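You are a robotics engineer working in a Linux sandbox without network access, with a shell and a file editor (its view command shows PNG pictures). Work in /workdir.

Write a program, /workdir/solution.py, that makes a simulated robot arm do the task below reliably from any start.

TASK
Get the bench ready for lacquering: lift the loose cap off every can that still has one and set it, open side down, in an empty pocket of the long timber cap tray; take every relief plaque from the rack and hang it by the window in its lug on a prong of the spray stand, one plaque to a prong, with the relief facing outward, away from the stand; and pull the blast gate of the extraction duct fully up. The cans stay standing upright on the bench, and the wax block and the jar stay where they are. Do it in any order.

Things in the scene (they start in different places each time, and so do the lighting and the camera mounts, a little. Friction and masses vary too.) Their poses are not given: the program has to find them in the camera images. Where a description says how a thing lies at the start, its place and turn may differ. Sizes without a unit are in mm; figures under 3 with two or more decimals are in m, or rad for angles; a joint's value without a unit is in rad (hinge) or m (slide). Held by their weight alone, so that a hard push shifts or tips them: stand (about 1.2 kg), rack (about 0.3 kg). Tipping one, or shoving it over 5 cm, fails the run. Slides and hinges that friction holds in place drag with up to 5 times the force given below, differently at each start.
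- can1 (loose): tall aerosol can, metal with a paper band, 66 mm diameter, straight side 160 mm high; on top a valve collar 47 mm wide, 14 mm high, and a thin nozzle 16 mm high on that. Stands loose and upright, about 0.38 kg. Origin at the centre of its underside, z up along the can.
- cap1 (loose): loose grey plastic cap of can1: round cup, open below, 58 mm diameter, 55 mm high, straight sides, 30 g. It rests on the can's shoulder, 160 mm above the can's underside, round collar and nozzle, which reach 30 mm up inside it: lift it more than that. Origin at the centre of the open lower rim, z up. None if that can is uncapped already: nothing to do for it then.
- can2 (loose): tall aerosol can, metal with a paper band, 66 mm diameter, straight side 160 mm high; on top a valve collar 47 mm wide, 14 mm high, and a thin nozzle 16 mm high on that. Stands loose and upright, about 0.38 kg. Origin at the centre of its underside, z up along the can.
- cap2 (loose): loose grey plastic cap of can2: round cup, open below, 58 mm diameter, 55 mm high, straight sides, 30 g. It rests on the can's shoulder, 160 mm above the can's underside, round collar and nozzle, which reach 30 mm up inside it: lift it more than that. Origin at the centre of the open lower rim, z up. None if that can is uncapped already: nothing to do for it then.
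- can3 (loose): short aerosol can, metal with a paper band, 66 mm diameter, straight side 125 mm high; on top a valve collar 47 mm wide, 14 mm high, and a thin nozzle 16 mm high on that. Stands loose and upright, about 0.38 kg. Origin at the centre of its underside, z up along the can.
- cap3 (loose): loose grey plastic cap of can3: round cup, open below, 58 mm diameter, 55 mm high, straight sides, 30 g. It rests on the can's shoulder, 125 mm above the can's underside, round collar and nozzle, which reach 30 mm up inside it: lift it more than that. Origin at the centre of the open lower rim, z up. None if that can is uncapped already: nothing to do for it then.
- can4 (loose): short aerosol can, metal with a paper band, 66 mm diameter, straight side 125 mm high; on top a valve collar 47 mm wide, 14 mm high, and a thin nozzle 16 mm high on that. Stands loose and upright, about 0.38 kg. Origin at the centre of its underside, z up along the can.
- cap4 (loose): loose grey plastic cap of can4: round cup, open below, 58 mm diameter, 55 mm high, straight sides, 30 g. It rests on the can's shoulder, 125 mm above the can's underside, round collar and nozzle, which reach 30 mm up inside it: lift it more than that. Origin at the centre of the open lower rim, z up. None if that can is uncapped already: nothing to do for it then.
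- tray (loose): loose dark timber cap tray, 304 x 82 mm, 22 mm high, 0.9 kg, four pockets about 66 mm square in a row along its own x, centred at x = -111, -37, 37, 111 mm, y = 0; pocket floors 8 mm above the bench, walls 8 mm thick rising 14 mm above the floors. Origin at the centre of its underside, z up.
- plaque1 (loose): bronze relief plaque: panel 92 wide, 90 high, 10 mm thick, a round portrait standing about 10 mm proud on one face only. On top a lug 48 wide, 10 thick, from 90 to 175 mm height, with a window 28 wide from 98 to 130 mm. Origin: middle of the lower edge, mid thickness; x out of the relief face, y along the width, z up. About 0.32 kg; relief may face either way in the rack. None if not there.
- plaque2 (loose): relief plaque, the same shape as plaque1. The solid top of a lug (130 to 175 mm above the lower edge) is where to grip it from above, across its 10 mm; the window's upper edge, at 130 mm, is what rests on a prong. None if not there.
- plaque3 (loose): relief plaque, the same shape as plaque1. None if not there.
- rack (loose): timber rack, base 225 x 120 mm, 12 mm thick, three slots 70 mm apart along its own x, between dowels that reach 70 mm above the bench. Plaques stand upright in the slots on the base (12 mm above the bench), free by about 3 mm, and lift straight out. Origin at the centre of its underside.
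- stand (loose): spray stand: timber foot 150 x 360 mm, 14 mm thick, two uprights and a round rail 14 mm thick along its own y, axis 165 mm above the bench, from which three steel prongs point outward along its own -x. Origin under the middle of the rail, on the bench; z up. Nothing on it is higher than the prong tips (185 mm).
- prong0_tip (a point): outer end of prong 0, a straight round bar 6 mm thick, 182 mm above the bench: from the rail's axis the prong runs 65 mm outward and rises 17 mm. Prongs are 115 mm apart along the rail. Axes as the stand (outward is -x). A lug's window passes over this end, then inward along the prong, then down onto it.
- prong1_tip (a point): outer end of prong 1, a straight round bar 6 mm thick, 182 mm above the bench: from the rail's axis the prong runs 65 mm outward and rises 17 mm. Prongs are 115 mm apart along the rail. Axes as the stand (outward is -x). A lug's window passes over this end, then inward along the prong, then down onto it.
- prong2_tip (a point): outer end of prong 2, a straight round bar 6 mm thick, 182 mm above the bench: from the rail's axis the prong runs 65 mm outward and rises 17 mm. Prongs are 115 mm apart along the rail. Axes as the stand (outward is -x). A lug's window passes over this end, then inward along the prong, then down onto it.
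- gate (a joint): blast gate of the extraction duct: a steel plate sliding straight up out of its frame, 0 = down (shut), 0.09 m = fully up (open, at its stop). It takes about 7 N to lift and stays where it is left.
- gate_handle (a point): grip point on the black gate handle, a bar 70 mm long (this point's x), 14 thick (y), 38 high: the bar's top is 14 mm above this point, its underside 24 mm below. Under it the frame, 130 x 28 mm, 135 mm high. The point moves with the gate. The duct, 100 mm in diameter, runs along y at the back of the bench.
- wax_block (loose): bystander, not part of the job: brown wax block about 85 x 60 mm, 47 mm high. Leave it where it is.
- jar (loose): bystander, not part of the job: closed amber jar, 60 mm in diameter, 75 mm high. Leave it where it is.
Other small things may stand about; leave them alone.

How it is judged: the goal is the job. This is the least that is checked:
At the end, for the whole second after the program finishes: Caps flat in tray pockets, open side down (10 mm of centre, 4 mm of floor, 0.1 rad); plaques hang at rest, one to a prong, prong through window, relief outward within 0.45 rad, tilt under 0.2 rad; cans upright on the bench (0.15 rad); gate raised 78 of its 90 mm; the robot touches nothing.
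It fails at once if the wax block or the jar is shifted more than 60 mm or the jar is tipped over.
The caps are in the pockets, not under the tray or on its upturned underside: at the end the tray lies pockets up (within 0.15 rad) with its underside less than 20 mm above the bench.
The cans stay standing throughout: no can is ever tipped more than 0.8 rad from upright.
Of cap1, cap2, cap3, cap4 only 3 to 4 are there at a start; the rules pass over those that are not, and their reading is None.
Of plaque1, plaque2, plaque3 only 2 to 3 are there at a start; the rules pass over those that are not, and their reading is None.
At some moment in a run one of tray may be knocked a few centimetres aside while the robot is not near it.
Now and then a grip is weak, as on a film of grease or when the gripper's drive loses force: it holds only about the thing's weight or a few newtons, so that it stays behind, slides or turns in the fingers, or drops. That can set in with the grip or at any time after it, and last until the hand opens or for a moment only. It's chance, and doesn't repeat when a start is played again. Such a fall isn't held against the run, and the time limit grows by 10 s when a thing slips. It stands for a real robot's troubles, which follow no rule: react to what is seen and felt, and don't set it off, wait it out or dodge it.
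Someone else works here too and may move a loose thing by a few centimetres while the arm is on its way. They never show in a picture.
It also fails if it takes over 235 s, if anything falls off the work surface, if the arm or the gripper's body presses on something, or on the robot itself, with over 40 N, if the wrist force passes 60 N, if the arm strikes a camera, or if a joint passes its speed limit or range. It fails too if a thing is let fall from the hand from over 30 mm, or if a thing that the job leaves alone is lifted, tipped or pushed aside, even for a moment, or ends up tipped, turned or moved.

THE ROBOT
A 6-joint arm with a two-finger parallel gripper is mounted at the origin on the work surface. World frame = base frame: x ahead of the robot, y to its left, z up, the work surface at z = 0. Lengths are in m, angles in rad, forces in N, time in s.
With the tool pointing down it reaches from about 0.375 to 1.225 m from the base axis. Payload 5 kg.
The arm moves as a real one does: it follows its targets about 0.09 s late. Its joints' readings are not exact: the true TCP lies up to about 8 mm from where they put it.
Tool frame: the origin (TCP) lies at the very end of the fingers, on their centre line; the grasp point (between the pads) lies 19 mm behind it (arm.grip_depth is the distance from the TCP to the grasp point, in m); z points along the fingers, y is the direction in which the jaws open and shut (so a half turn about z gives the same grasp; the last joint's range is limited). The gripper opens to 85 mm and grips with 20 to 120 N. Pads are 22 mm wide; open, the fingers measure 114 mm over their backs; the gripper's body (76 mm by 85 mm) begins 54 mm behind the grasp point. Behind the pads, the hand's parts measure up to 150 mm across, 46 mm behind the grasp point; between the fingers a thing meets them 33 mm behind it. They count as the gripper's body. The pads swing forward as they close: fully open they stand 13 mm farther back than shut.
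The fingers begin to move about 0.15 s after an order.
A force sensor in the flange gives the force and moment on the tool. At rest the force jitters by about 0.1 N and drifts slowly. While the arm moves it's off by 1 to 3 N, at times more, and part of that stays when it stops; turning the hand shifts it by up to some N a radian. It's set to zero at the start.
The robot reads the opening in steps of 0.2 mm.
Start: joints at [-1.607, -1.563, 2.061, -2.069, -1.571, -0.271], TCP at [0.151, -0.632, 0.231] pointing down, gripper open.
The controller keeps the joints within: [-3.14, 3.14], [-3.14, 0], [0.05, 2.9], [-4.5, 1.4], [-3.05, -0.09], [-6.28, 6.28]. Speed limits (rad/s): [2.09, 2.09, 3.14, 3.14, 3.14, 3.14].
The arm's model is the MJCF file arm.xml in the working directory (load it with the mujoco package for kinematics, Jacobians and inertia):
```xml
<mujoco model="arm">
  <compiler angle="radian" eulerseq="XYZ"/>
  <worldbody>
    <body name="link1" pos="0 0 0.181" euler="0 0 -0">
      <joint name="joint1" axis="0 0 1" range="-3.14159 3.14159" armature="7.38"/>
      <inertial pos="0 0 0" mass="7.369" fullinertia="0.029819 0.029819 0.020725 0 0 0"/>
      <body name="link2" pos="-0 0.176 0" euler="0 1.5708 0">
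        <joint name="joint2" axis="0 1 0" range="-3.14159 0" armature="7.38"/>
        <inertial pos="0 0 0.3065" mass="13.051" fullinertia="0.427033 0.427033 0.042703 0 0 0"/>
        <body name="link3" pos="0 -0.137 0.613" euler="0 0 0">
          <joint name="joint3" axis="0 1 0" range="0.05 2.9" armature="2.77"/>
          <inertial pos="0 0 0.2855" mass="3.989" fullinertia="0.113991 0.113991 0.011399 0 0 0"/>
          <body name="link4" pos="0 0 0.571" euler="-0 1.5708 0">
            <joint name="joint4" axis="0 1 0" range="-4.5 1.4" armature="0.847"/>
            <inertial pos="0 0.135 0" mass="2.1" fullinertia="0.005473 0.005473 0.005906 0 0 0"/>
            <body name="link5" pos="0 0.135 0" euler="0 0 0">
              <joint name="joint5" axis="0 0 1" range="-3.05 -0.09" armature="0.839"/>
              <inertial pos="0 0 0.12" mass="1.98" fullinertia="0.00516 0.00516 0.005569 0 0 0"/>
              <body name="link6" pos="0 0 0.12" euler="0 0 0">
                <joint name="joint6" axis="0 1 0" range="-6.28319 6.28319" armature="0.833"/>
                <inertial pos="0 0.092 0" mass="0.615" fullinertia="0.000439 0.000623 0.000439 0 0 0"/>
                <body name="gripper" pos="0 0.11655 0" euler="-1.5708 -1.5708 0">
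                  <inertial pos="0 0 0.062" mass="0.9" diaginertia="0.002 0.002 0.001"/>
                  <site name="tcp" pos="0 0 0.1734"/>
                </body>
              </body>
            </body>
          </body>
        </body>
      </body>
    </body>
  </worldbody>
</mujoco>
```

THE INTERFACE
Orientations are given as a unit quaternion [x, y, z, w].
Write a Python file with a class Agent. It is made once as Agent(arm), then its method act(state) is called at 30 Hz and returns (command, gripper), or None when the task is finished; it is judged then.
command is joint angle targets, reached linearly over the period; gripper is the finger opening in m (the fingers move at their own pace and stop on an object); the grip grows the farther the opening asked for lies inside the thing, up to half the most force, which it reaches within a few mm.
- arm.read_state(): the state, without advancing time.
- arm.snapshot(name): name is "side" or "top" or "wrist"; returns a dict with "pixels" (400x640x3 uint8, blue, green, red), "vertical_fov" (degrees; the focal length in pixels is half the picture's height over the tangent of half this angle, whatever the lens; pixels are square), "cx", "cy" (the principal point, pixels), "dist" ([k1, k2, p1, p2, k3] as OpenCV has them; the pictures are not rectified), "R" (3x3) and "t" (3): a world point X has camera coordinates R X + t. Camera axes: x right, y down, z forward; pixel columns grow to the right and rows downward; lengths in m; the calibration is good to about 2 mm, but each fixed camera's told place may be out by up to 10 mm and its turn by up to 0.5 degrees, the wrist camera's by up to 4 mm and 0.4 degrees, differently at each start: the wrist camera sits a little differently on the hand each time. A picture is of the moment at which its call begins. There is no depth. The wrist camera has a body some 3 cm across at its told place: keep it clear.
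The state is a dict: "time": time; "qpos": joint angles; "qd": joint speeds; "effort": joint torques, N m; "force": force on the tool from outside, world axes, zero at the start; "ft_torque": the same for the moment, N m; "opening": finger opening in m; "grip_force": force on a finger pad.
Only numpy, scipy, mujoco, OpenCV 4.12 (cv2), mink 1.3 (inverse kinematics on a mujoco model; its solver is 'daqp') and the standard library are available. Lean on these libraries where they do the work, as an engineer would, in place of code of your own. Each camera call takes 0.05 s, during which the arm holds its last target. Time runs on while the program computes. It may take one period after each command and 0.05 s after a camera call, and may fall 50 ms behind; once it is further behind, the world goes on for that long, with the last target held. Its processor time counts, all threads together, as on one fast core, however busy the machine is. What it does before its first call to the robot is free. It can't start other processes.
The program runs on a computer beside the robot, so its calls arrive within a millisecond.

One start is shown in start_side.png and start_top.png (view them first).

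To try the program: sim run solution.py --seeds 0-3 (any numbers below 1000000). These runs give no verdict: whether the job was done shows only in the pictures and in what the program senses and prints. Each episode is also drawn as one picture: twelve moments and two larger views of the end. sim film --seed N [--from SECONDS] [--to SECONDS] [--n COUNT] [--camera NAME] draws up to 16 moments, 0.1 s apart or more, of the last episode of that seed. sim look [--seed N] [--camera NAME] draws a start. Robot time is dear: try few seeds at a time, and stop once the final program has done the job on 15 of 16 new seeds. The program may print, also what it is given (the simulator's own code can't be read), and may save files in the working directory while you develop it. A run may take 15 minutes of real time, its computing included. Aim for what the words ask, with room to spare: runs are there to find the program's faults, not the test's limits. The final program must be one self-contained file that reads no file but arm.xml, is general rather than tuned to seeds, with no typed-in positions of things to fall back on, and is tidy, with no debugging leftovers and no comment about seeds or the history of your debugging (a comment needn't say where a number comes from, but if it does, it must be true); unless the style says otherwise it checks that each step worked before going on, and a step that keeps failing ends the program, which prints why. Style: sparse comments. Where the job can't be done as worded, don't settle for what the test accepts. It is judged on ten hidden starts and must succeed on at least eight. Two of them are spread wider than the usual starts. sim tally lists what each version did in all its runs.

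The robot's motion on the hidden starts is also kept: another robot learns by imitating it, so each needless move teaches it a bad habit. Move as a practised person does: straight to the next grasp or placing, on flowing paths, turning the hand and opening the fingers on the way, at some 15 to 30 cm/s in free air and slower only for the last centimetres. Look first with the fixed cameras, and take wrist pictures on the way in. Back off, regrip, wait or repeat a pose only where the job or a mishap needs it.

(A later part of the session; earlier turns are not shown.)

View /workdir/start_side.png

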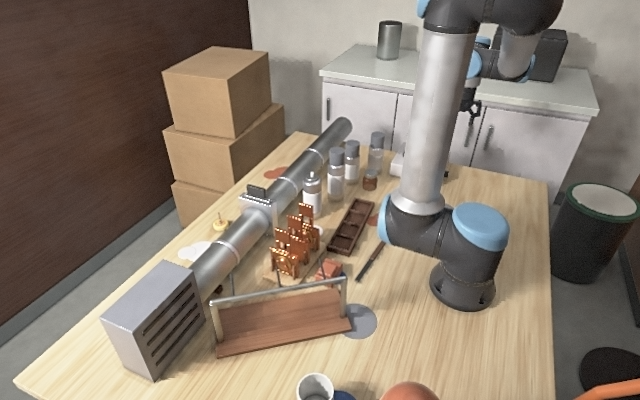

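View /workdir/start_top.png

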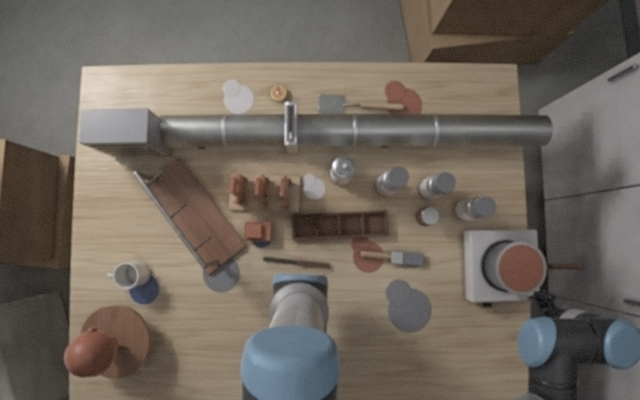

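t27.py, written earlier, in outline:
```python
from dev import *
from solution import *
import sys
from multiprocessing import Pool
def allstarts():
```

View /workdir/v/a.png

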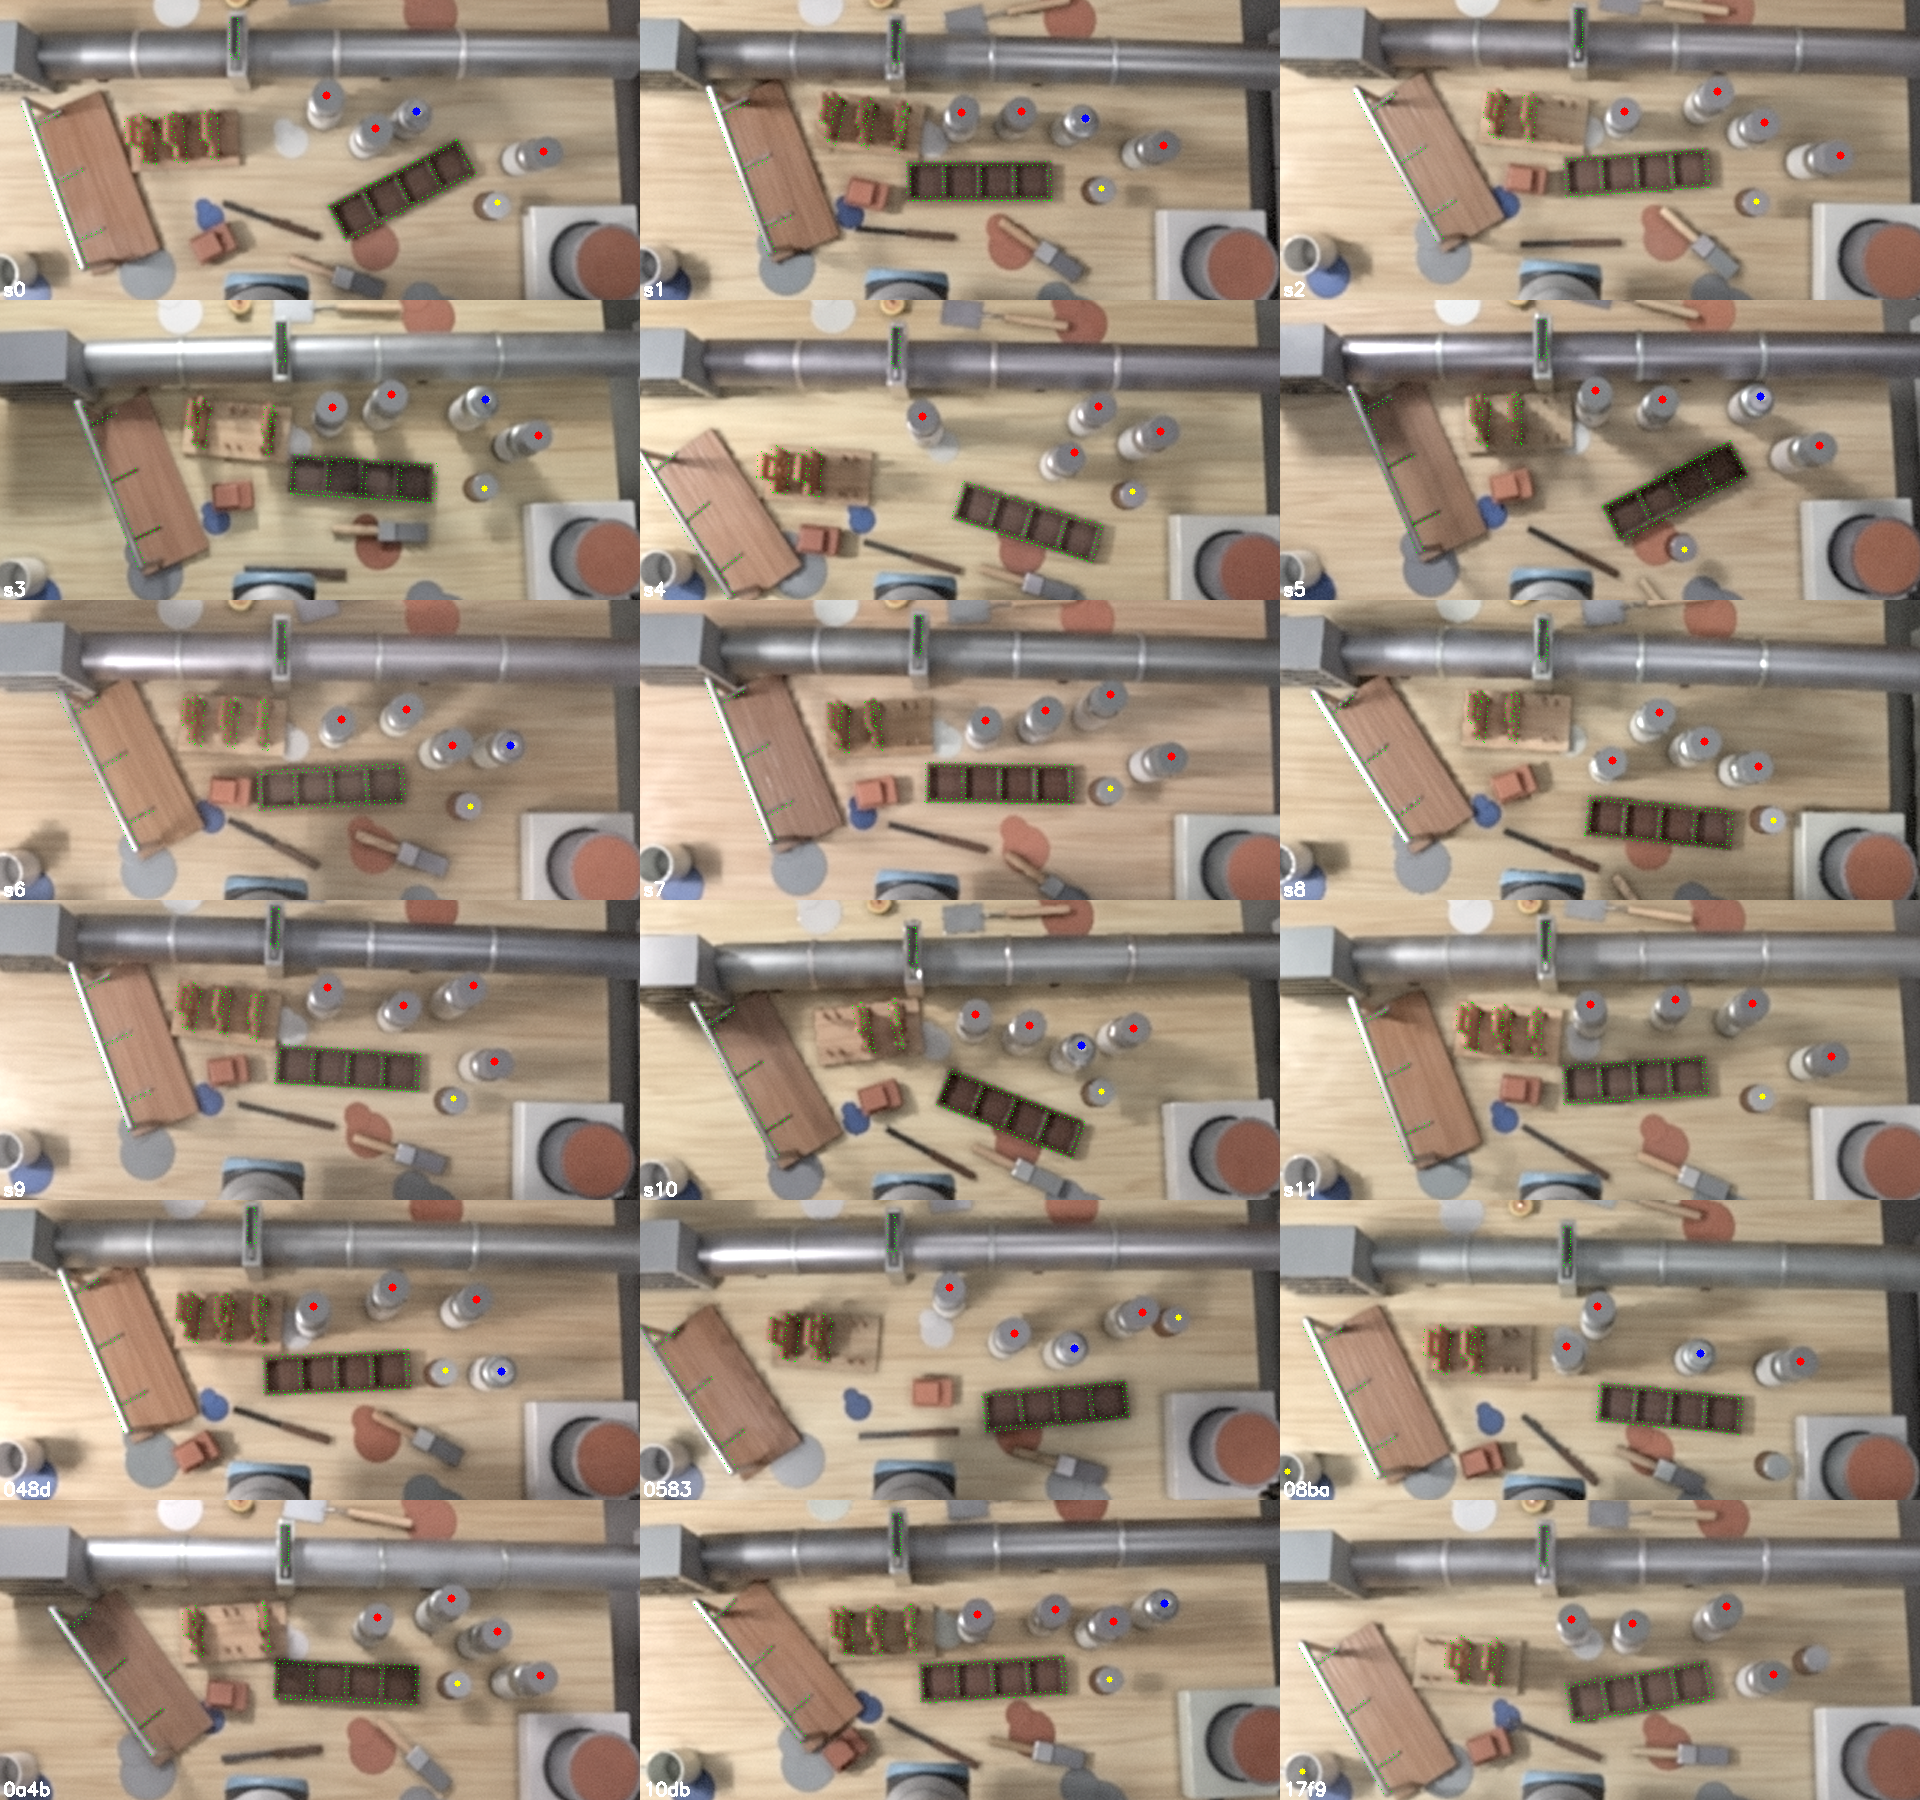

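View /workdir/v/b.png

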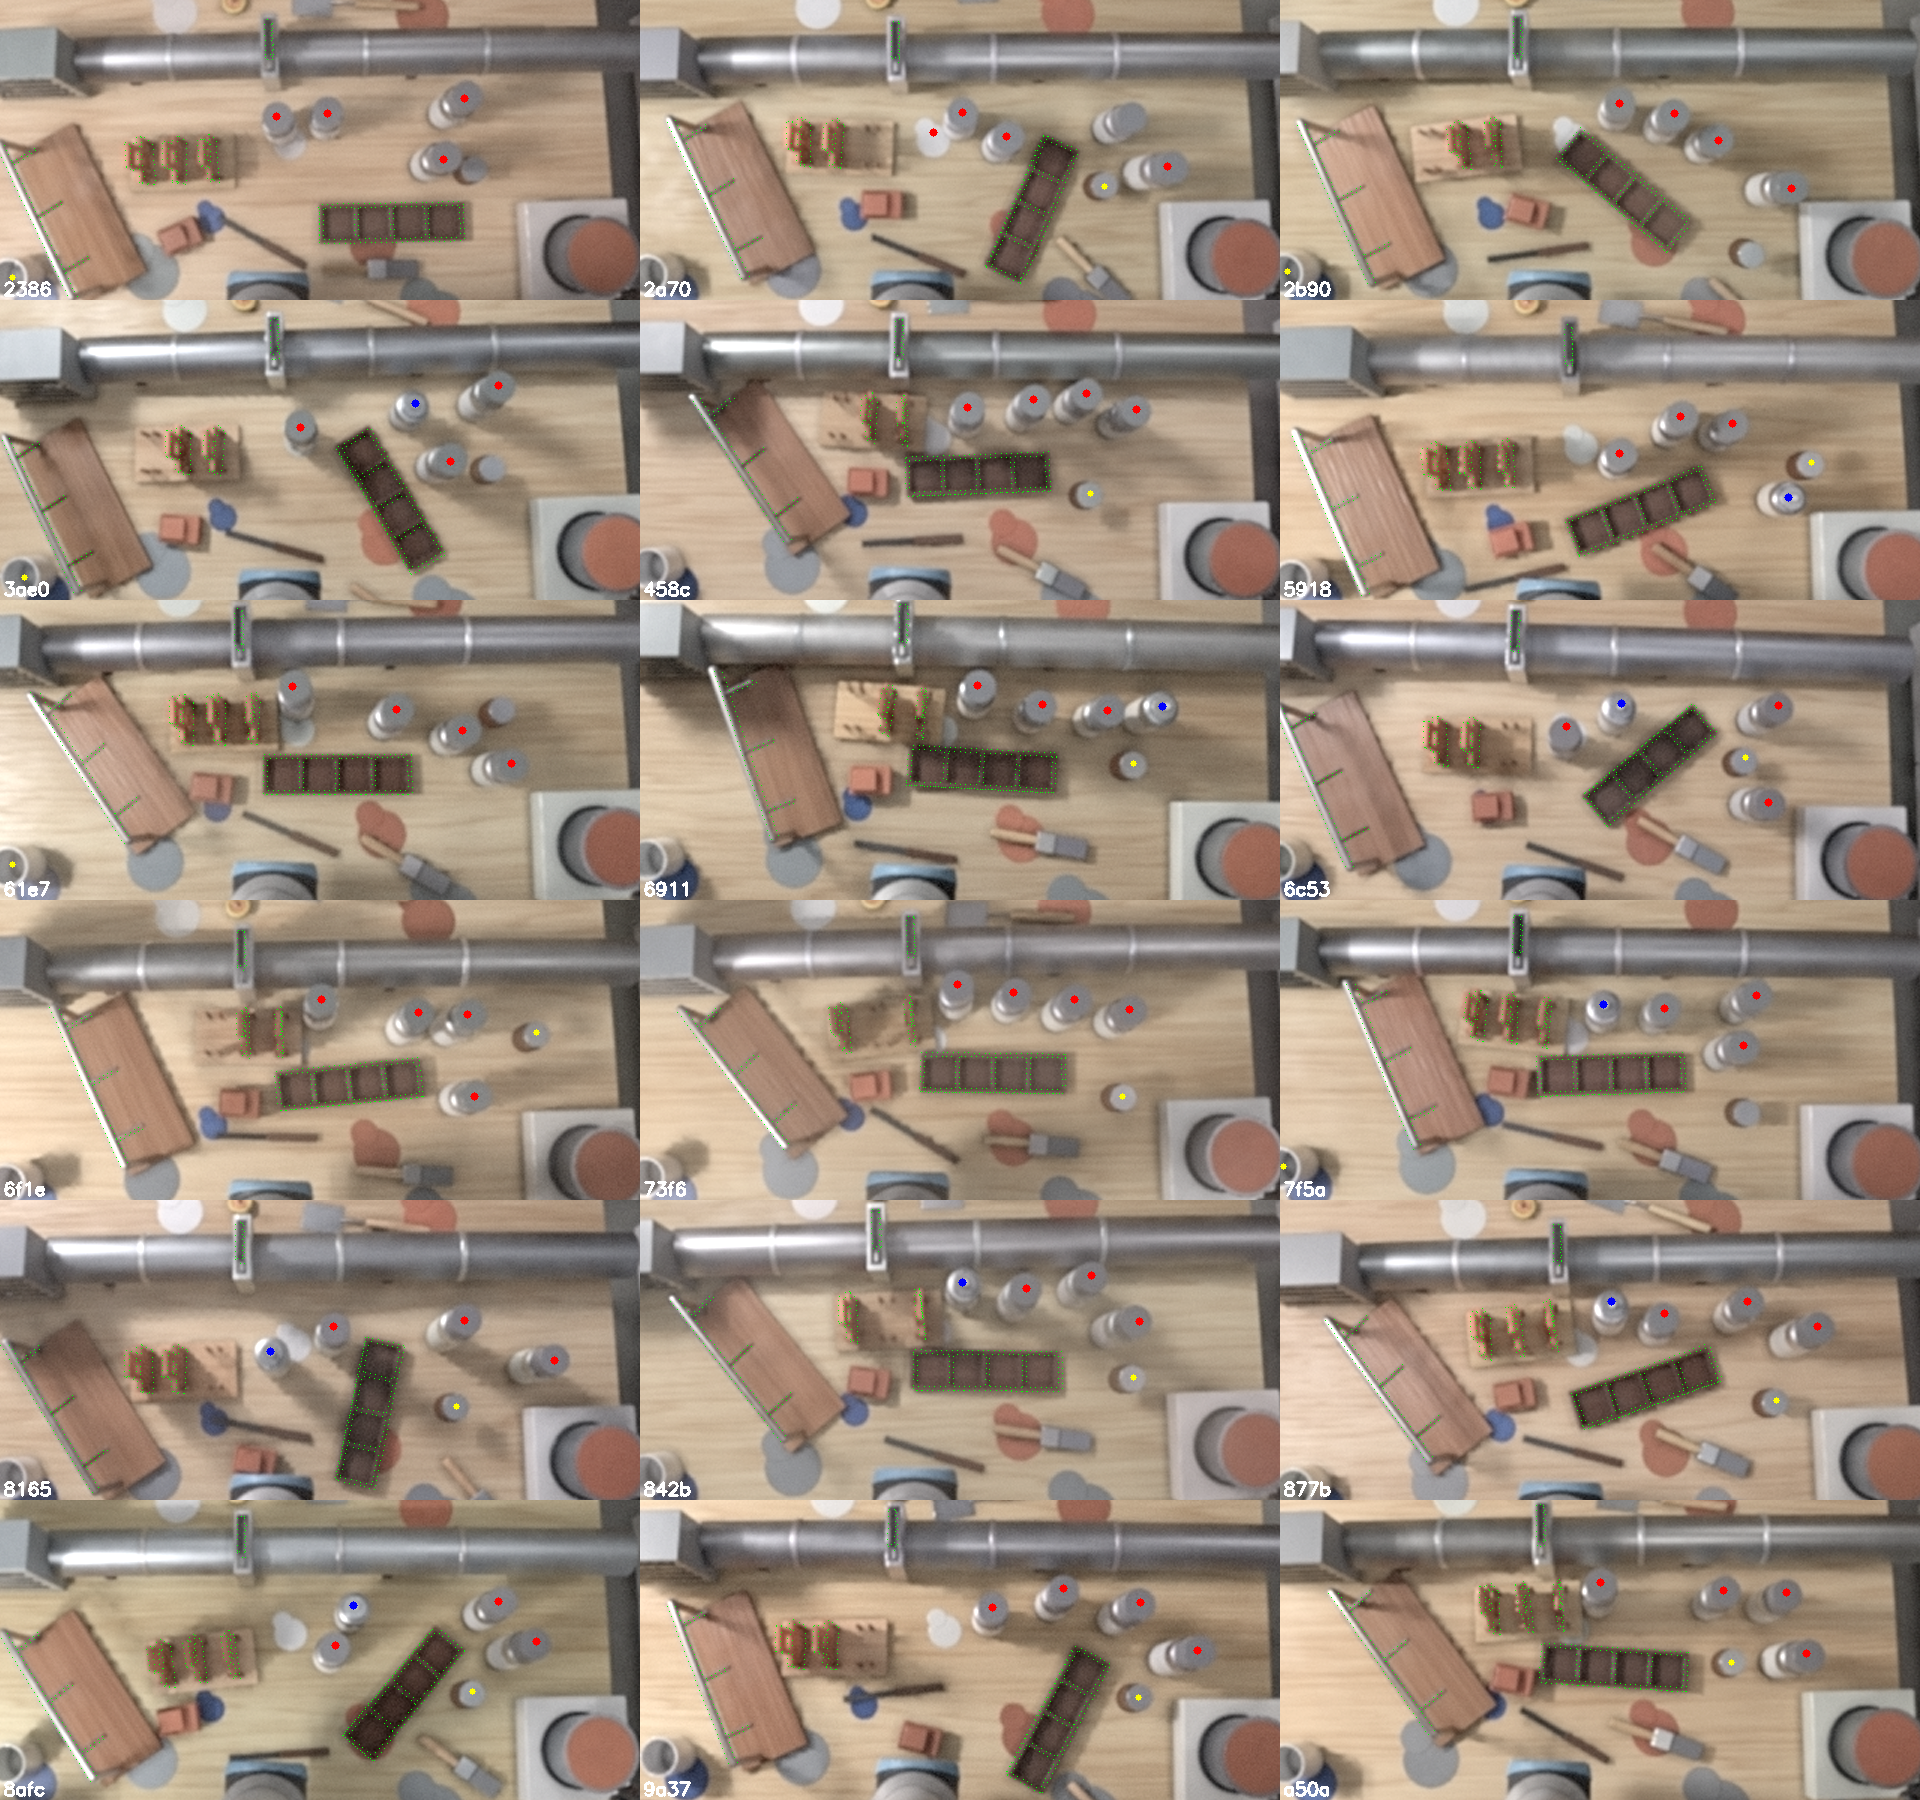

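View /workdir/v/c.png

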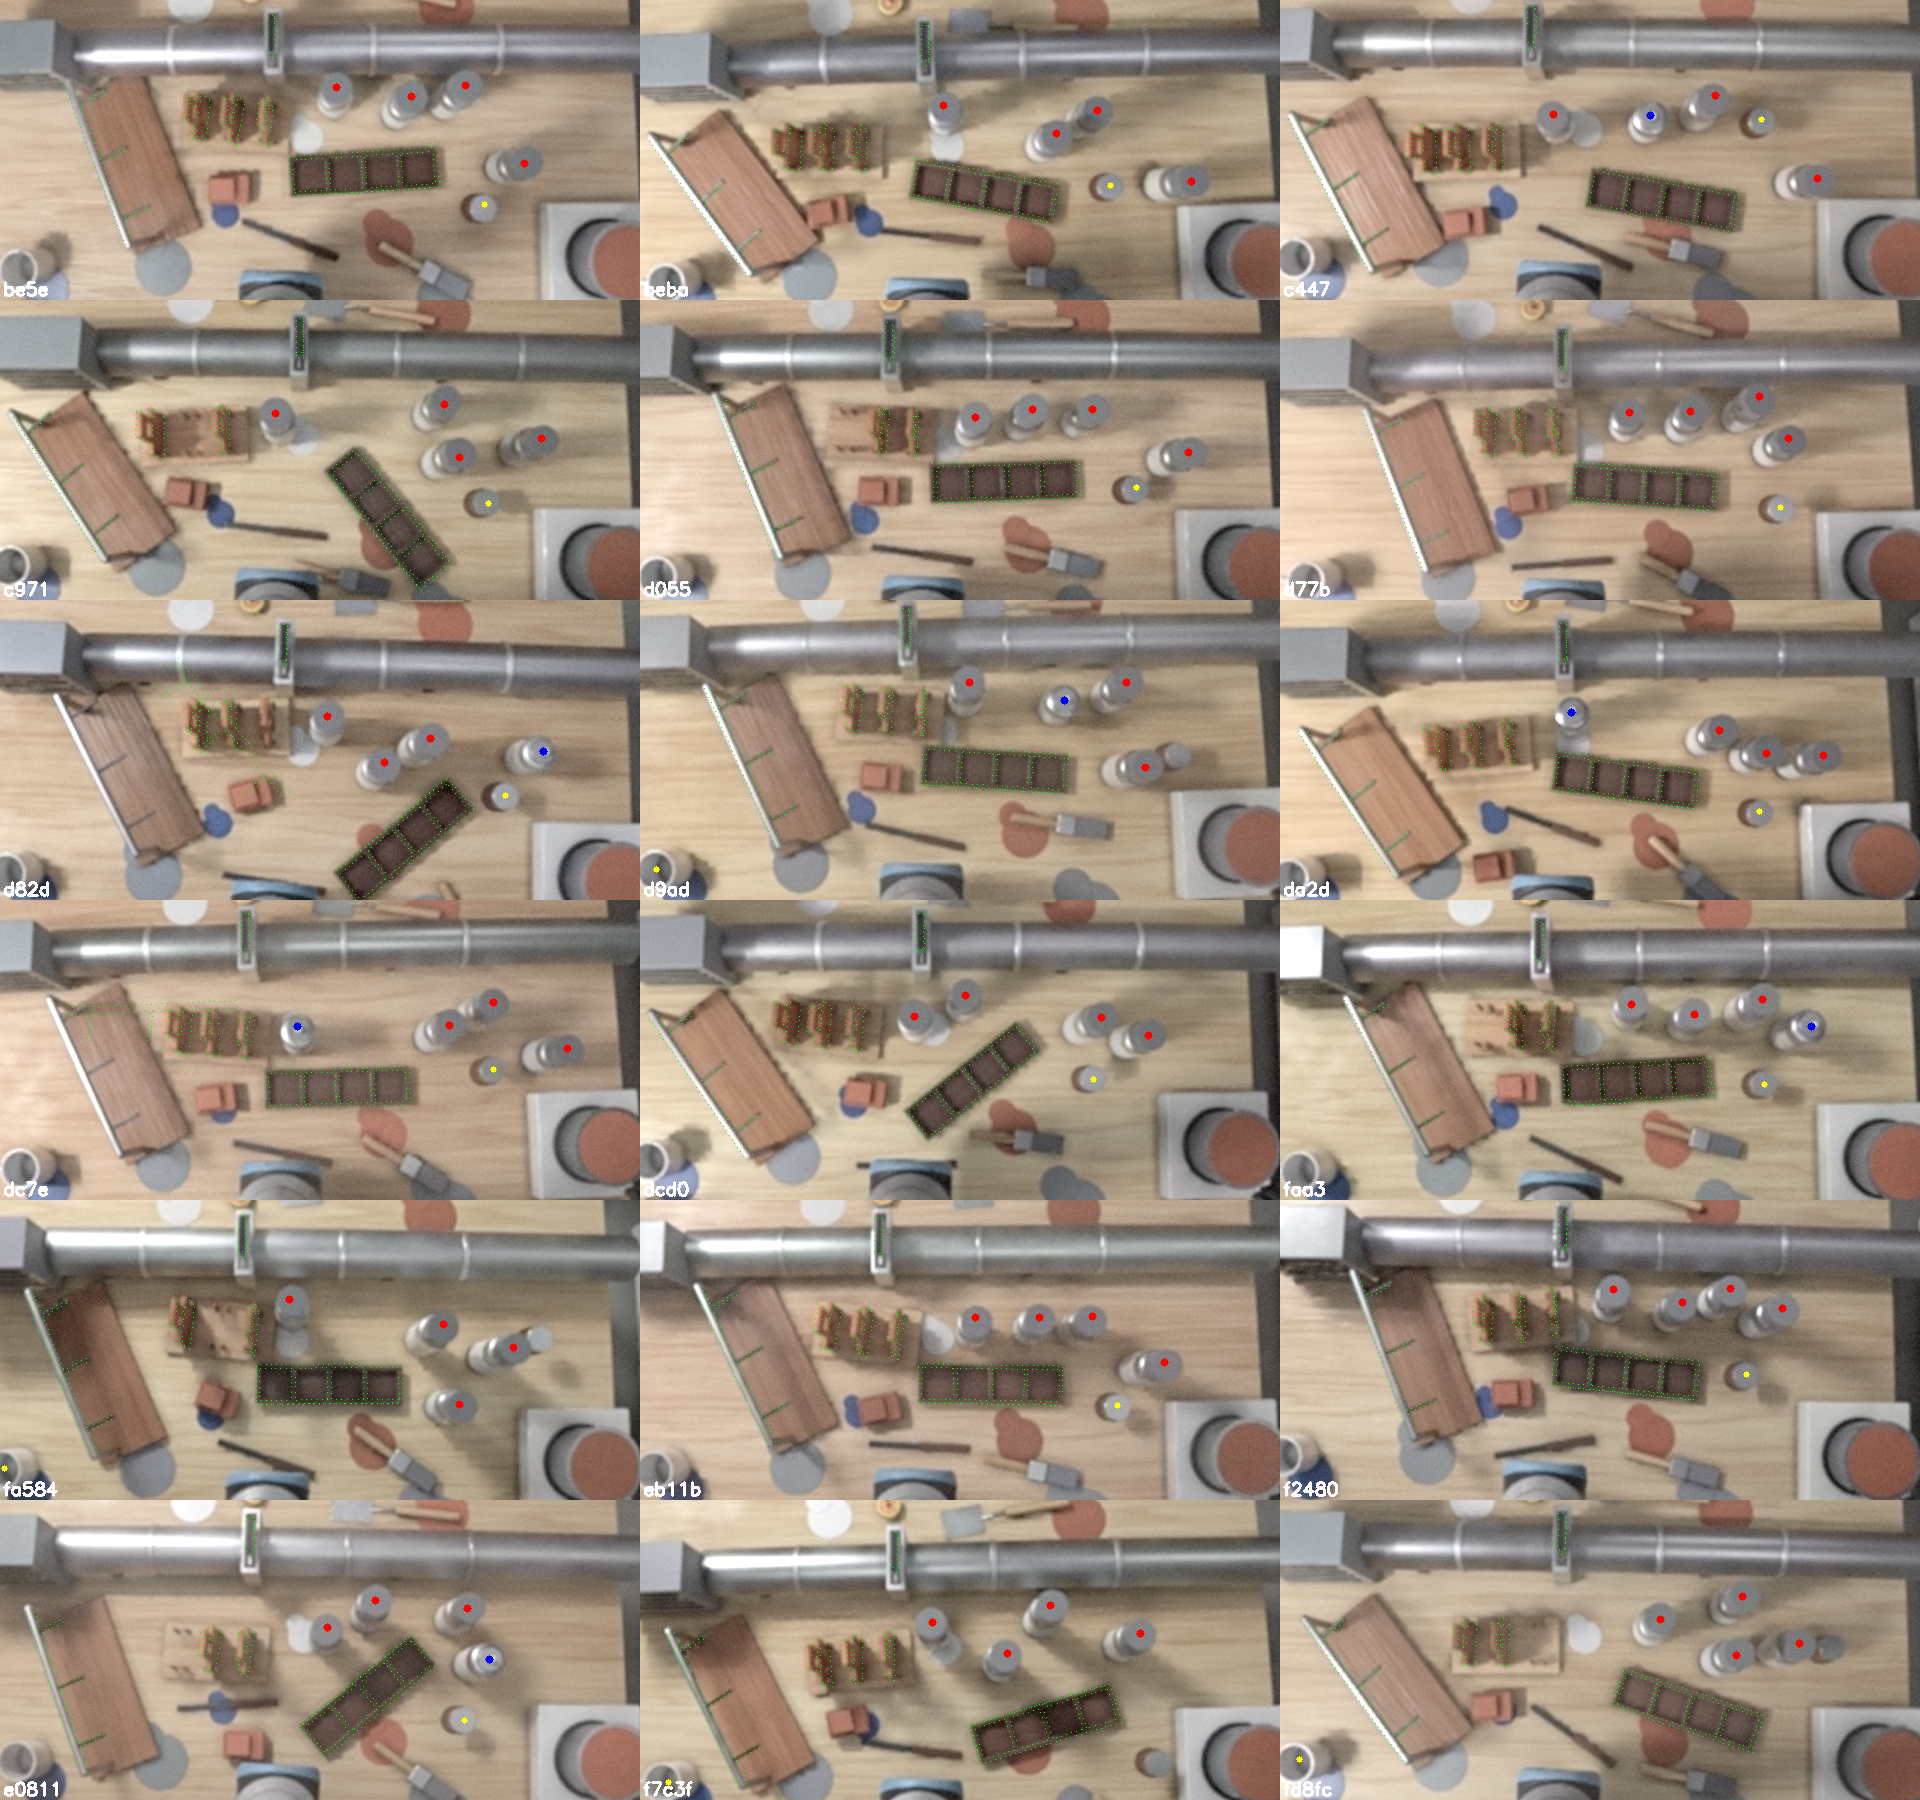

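```bash
cd /workdir && cat > t28.py <<'E'
from t27 import *
def one(a):
    k,d=a;sc=Scene();sc.upper_arm.pose=link2(d['st']['qpos']);top,side=View(d['top']),View(d['side']);S=Survey(sc,top,side);S.everything()
    L=lambda v,P:np.median(v.sample(v.tones[2],v.project(P)[None]))
    caps=[L(top,apply(c.pose,CAP.patches['plain'])) for c in sc.caps if c.pose is not None]
    j=sc.jar.position;P=j+circle(.03,16)+.03*UP;P=P[sc.visible(top,P)]
    r,y,l=(np.median(top.sample(t,top.project(P)[None])) for t in top.tones) if len(P) else (0,0,0)
    foot=apply(sc.foot.pose,FOOT.patches['timber'])
    return '%s caps %s jar %s lid %.2f body %.2f %.2f %.2f  foot %.2f %.2f'%(k,np.round(caps,2),j[:2].round(2),L(top,j+circle(.012,8)+.075*UP),r-top.bench[0],y-top.bench[1],l,*[np.median(v.sample(v.tones[0],v.project(foot)[None]))-v.bench[0] for v in (top,side)])
for t in Pool(6).map(one,allstarts()): print(t)
E
python t28.py
```

```text
s0 caps [-0.05 -0.12 -0.07] jar [ 0.39 -0.46] lid 0.21 body 0.08 0.03 -0.30  foot 0.14 0.20
s1 caps [-0.19 -0.1  -0.12] jar [ 0.43 -0.4 ] lid 0.05 body 0.08 0.06 -0.31  foot 0.15 0.21
s2 caps [ 0.04 -0.08 -0.04 -0.  ] jar [ 0.38 -0.4 ] lid 0.07 body 0.08 0.04 -0.30  foot 0.08 0.12
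s3 caps [-0.05 -0.09 -0.14] jar [ 0.41 -0.42] lid -0.07 body 0.04 0.03 -0.30  foot 0.16 0.19
s4 caps [-0.08 -0.1  -0.17 -0.11] jar [ 0.42 -0.43] lid 0.01 body 0.06 0.03 -0.23  foot 0.10 0.14
s5 caps [-0.07 -0.14 -0.1 ] jar [ 0.29 -0.26] lid -0.09 body 0.25 -0.01 -0.56  foot 0.10 0.16
s6 caps [ 0.   -0.03 -0.  ] jar [ 0.39 -0.41] lid 0.03 body 0.09 0.01 -0.47  foot 0.10 0.13
s7 caps [-0.13 -0.02 -0.07 -0.09] jar [ 0.43 -0.38] lid 0.09 body 0.06 0.02 -0.25  foot 0.08 0.14
s8 caps [ 0.02  0.04  0.   -0.01] jar [ 0.36 -0.47] lid 0.22 body 0.13 0.06 -0.42  foot 0.12 0.16
s9 caps [-0.13 -0.09 -0.06 -0.12] jar [ 0.38 -0.38] lid 0.06 body 0.02 -0.00 -0.07  foot 0.12 0.12
s10 caps [-0.06 -0.07 -0.1 ] jar [ 0.42 -0.38] lid 0.00 body 0.06 0.03 -0.35  foot 0.12 0.15
s11 caps [-0.15 -0.13 -0.08 -0.06] jar [ 0.39 -0.41] lid 0.16 body 0.08 0.04 -0.33  foot 0.15 0.18
048d caps [-0.14 -0.05 -0.1 ] jar [ 0.44 -0.34] lid 0.23 body 0.09 0.02 -0.37  foot 0.14 0.16
0583 caps [-0.04 -0.03 -0.14] jar [ 0.54 -0.55] lid -0.15 body 0.09 0.04 -0.57  foot 0.14 0.20
08ba caps [-0.15  0.01 -0.01] jar [0.25 0.52] lid -0.17 body -0.02 -0.04 0.03  foot 0.12 0.17
0a4b caps [-0.12 -0.05 -0.08 -0.08] jar [ 0.44 -0.38] lid 0.08 body 0.05 0.02 -0.43  foot 0.10 0.16
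10db caps [-0.08 -0.15 -0.13] jar [ 0.4  -0.37] lid 0.02 body 0.07 0.04 -0.24  foot 0.15 0.17
17f9 caps [-0.09 -0.05 -0.17 -0.14] jar [0.26 0.53] lid -0.08 body -0.02 -0.08 0.07  foot 0.10 0.15
2386 caps [-0.12 -0.09 -0.01 -0.05] jar [0.26 0.52] lid -0.08 body -0.03 -0.06 -0.00  foot 0.09 0.12
2a70 caps [ 0.39  0.   -0.01 -0.07] jar [ 0.42 -0.4 ] lid 0.06 body 0.08 0.04 -0.35  foot 0.10 0.14
2b90 caps [-0.04 -0.09 -0.03 -0.07] jar [0.25 0.5 ] lid -0.21 body -0.02 -0.07 0.00  foot 0.12 0.19
3ae0 caps [-0.02 -0.11 -0.11] jar [0.25 0.51] lid -0.27 body -0.03 -0.09 -0.13  foot 0.12 0.13
458c caps [ 0.02  0.01 -0.04 -0.03] jar [ 0.41 -0.36] lid 0.07 body 0.06 0.02 -0.47  foot 0.12 0.18
5918 caps [ 0.05  0.02 -0.01] jar [ 0.47 -0.5 ] lid 0.17 body 0.13 0.06 -0.52  foot 0.07 0.11
61e7 caps [-0.1  -0.13 -0.12 -0.04] jar [0.25 0.52] lid -0.08 body -0.03 -0.06 0.09  foot 0.10 0.18
6911 caps [-0.04 -0.09 -0.11] jar [ 0.45 -0.44] lid -0.02 body 0.12 0.05 -0.72  foot 0.11 0.15
6c53 caps [-0.21 -0.2  -0.09] jar [ 0.47 -0.42] lid -0.01 body 0.07 0.01 -0.46  foot 0.07 0.14
6f1e caps [-0.02 -0.09 -0.07 -0.05] jar [ 0.53 -0.56] lid 0.06 body 0.08 0.04 -0.31  foot 0.13 0.18
73f6 caps [-0.1  -0.1  -0.07 -0.1 ] jar [ 0.39 -0.45] lid 0.16 body 0.09 0.04 -0.33  foot 0.09 0.13
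7f5a caps [-0.1  -0.08 -0.13] jar [0.24 0.52] lid -0.24 body -0.02 -0.05 -0.04  foot 0.12 0.17
8165 caps [-0.08 -0.12 -0.14] jar [ 0.38 -0.38] lid -0.05 body 0.07 0.02 -0.55  foot 0.12 0.18
842b caps [-0.13 -0.13 -0.16] jar [ 0.41 -0.43] lid 0.08 body 0.06 0.02 -0.34  foot 0.12 0.20
877b caps [-0.17 -0.09 -0.13] jar [ 0.41 -0.44] lid 0.04 body 0.10 0.05 -0.41  foot 0.07 0.16
8afc caps [-0.2  -0.02 -0.08] jar [ 0.39 -0.43] lid 0.08 body 0.07 0.01 -0.53  foot 0.18 0.21
9a37 caps [-0.18 -0.16 -0.09 -0.13] jar [ 0.38 -0.44] lid -0.08 body 0.06 0.04 -0.27  foot 0.12 0.19
a50a caps [-0.16 -0.1  -0.15 -0.07] jar [ 0.44 -0.35] lid 0.15 body 0.07 0.05 -0.22  foot 0.11 0.20
be5e caps [-0.06 -0.15 -0.06 -0.03] jar [ 0.38 -0.39] lid 0.09 body 0.10 0.01 -0.59  foot 0.11 0.15
beba caps [-0.08 -0.13 -0.02 -0.15] jar [ 0.42 -0.38] lid 0.07 body 0.10 0.04 -0.32  foot 0.14 0.19
c447 caps [-0.15 -0.03 -0.11] jar [ 0.54 -0.4 ] lid -0.03 body 0.12 0.06 -0.54  foot 0.09 0.15
c971 caps [-0.17 -0.16 -0.06 -0.22] jar [ 0.4 -0.4] lid -0.03 body 0.05 0.04 -0.32  foot 0.11 0.19
d055 caps [ 0.03 -0.07  0.01 -0.04] jar [ 0.41 -0.43] lid -0.00 body 0.09 0.05 -0.42  foot 0.09 0.14
d77b caps [-0.17 -0.11 -0.07 -0.15] jar [ 0.4  -0.44] lid 0.16 body 0.09 0.06 -0.28  foot 0.13 0.19
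d82d caps [-0.05 -0.04 -0.06] jar [ 0.43 -0.46] lid 0.15 body 0.10 0.04 -0.63  foot 0.03 0.02
d9ad caps [-0.16 -0.08 -0.15] jar [0.24 0.52] lid -0.29 body -0.03 -0.07 0.12  foot 0.08 0.18
da2d caps [-0.18 -0.23 -0.21] jar [ 0.37 -0.44] lid -0.01 body 0.11 0.07 -0.40  foot 0.12 0.20
dc7e caps [-0.23 -0.13 -0.18] jar [ 0.42 -0.44] lid -0.03 body 0.06 0.04 -0.33  foot 0.06 0.15
dcd0 caps [-0.17 -0.1  -0.2  -0.13] jar [ 0.41 -0.38] lid 0.12 body 0.07 0.02 -0.31  foot 0.16 0.20
faa3 caps [-0.   -0.02 -0.08] jar [ 0.44 -0.4 ] lid -0.02 body 0.05 0.03 -0.35  foot 0.11 0.16
fa584 caps [-0.27 -0.23 -0.17 -0.27] jar [0.26 0.52] lid -0.36 body -0.04 -0.10 0.03  foot 0.17 0.22
eb11b caps [-0.09 -0.12 -0.12 -0.12] jar [ 0.38 -0.4 ] lid 0.15 body 0.05 0.03 -0.36  foot 0.06 0.18
f2480 caps [-0.04 -0.11 -0.09 -0.1 ] jar [ 0.43 -0.4 ] lid -0.09 body 0.09 0.03 -0.52  foot 0.11 0.15
e0811 caps [-0.05 -0.11 -0.06] jar [ 0.35 -0.37] lid 0.14 body 0.02 0.01 -0.30  foot 0.10 0.16
f7c3f caps [-0.   -0.06 -0.06 -0.09] jar [0.25 0.5 ] lid -0.38 body -0.02 -0.07 -0.06  foot 0.17 0.20
fd8fc caps [-0.08 -0.1  -0.12 -0.15] jar [0.25 0.52] lid -0.16 body -0.03 -0.07 0.02  foot 0.08 0.12
```

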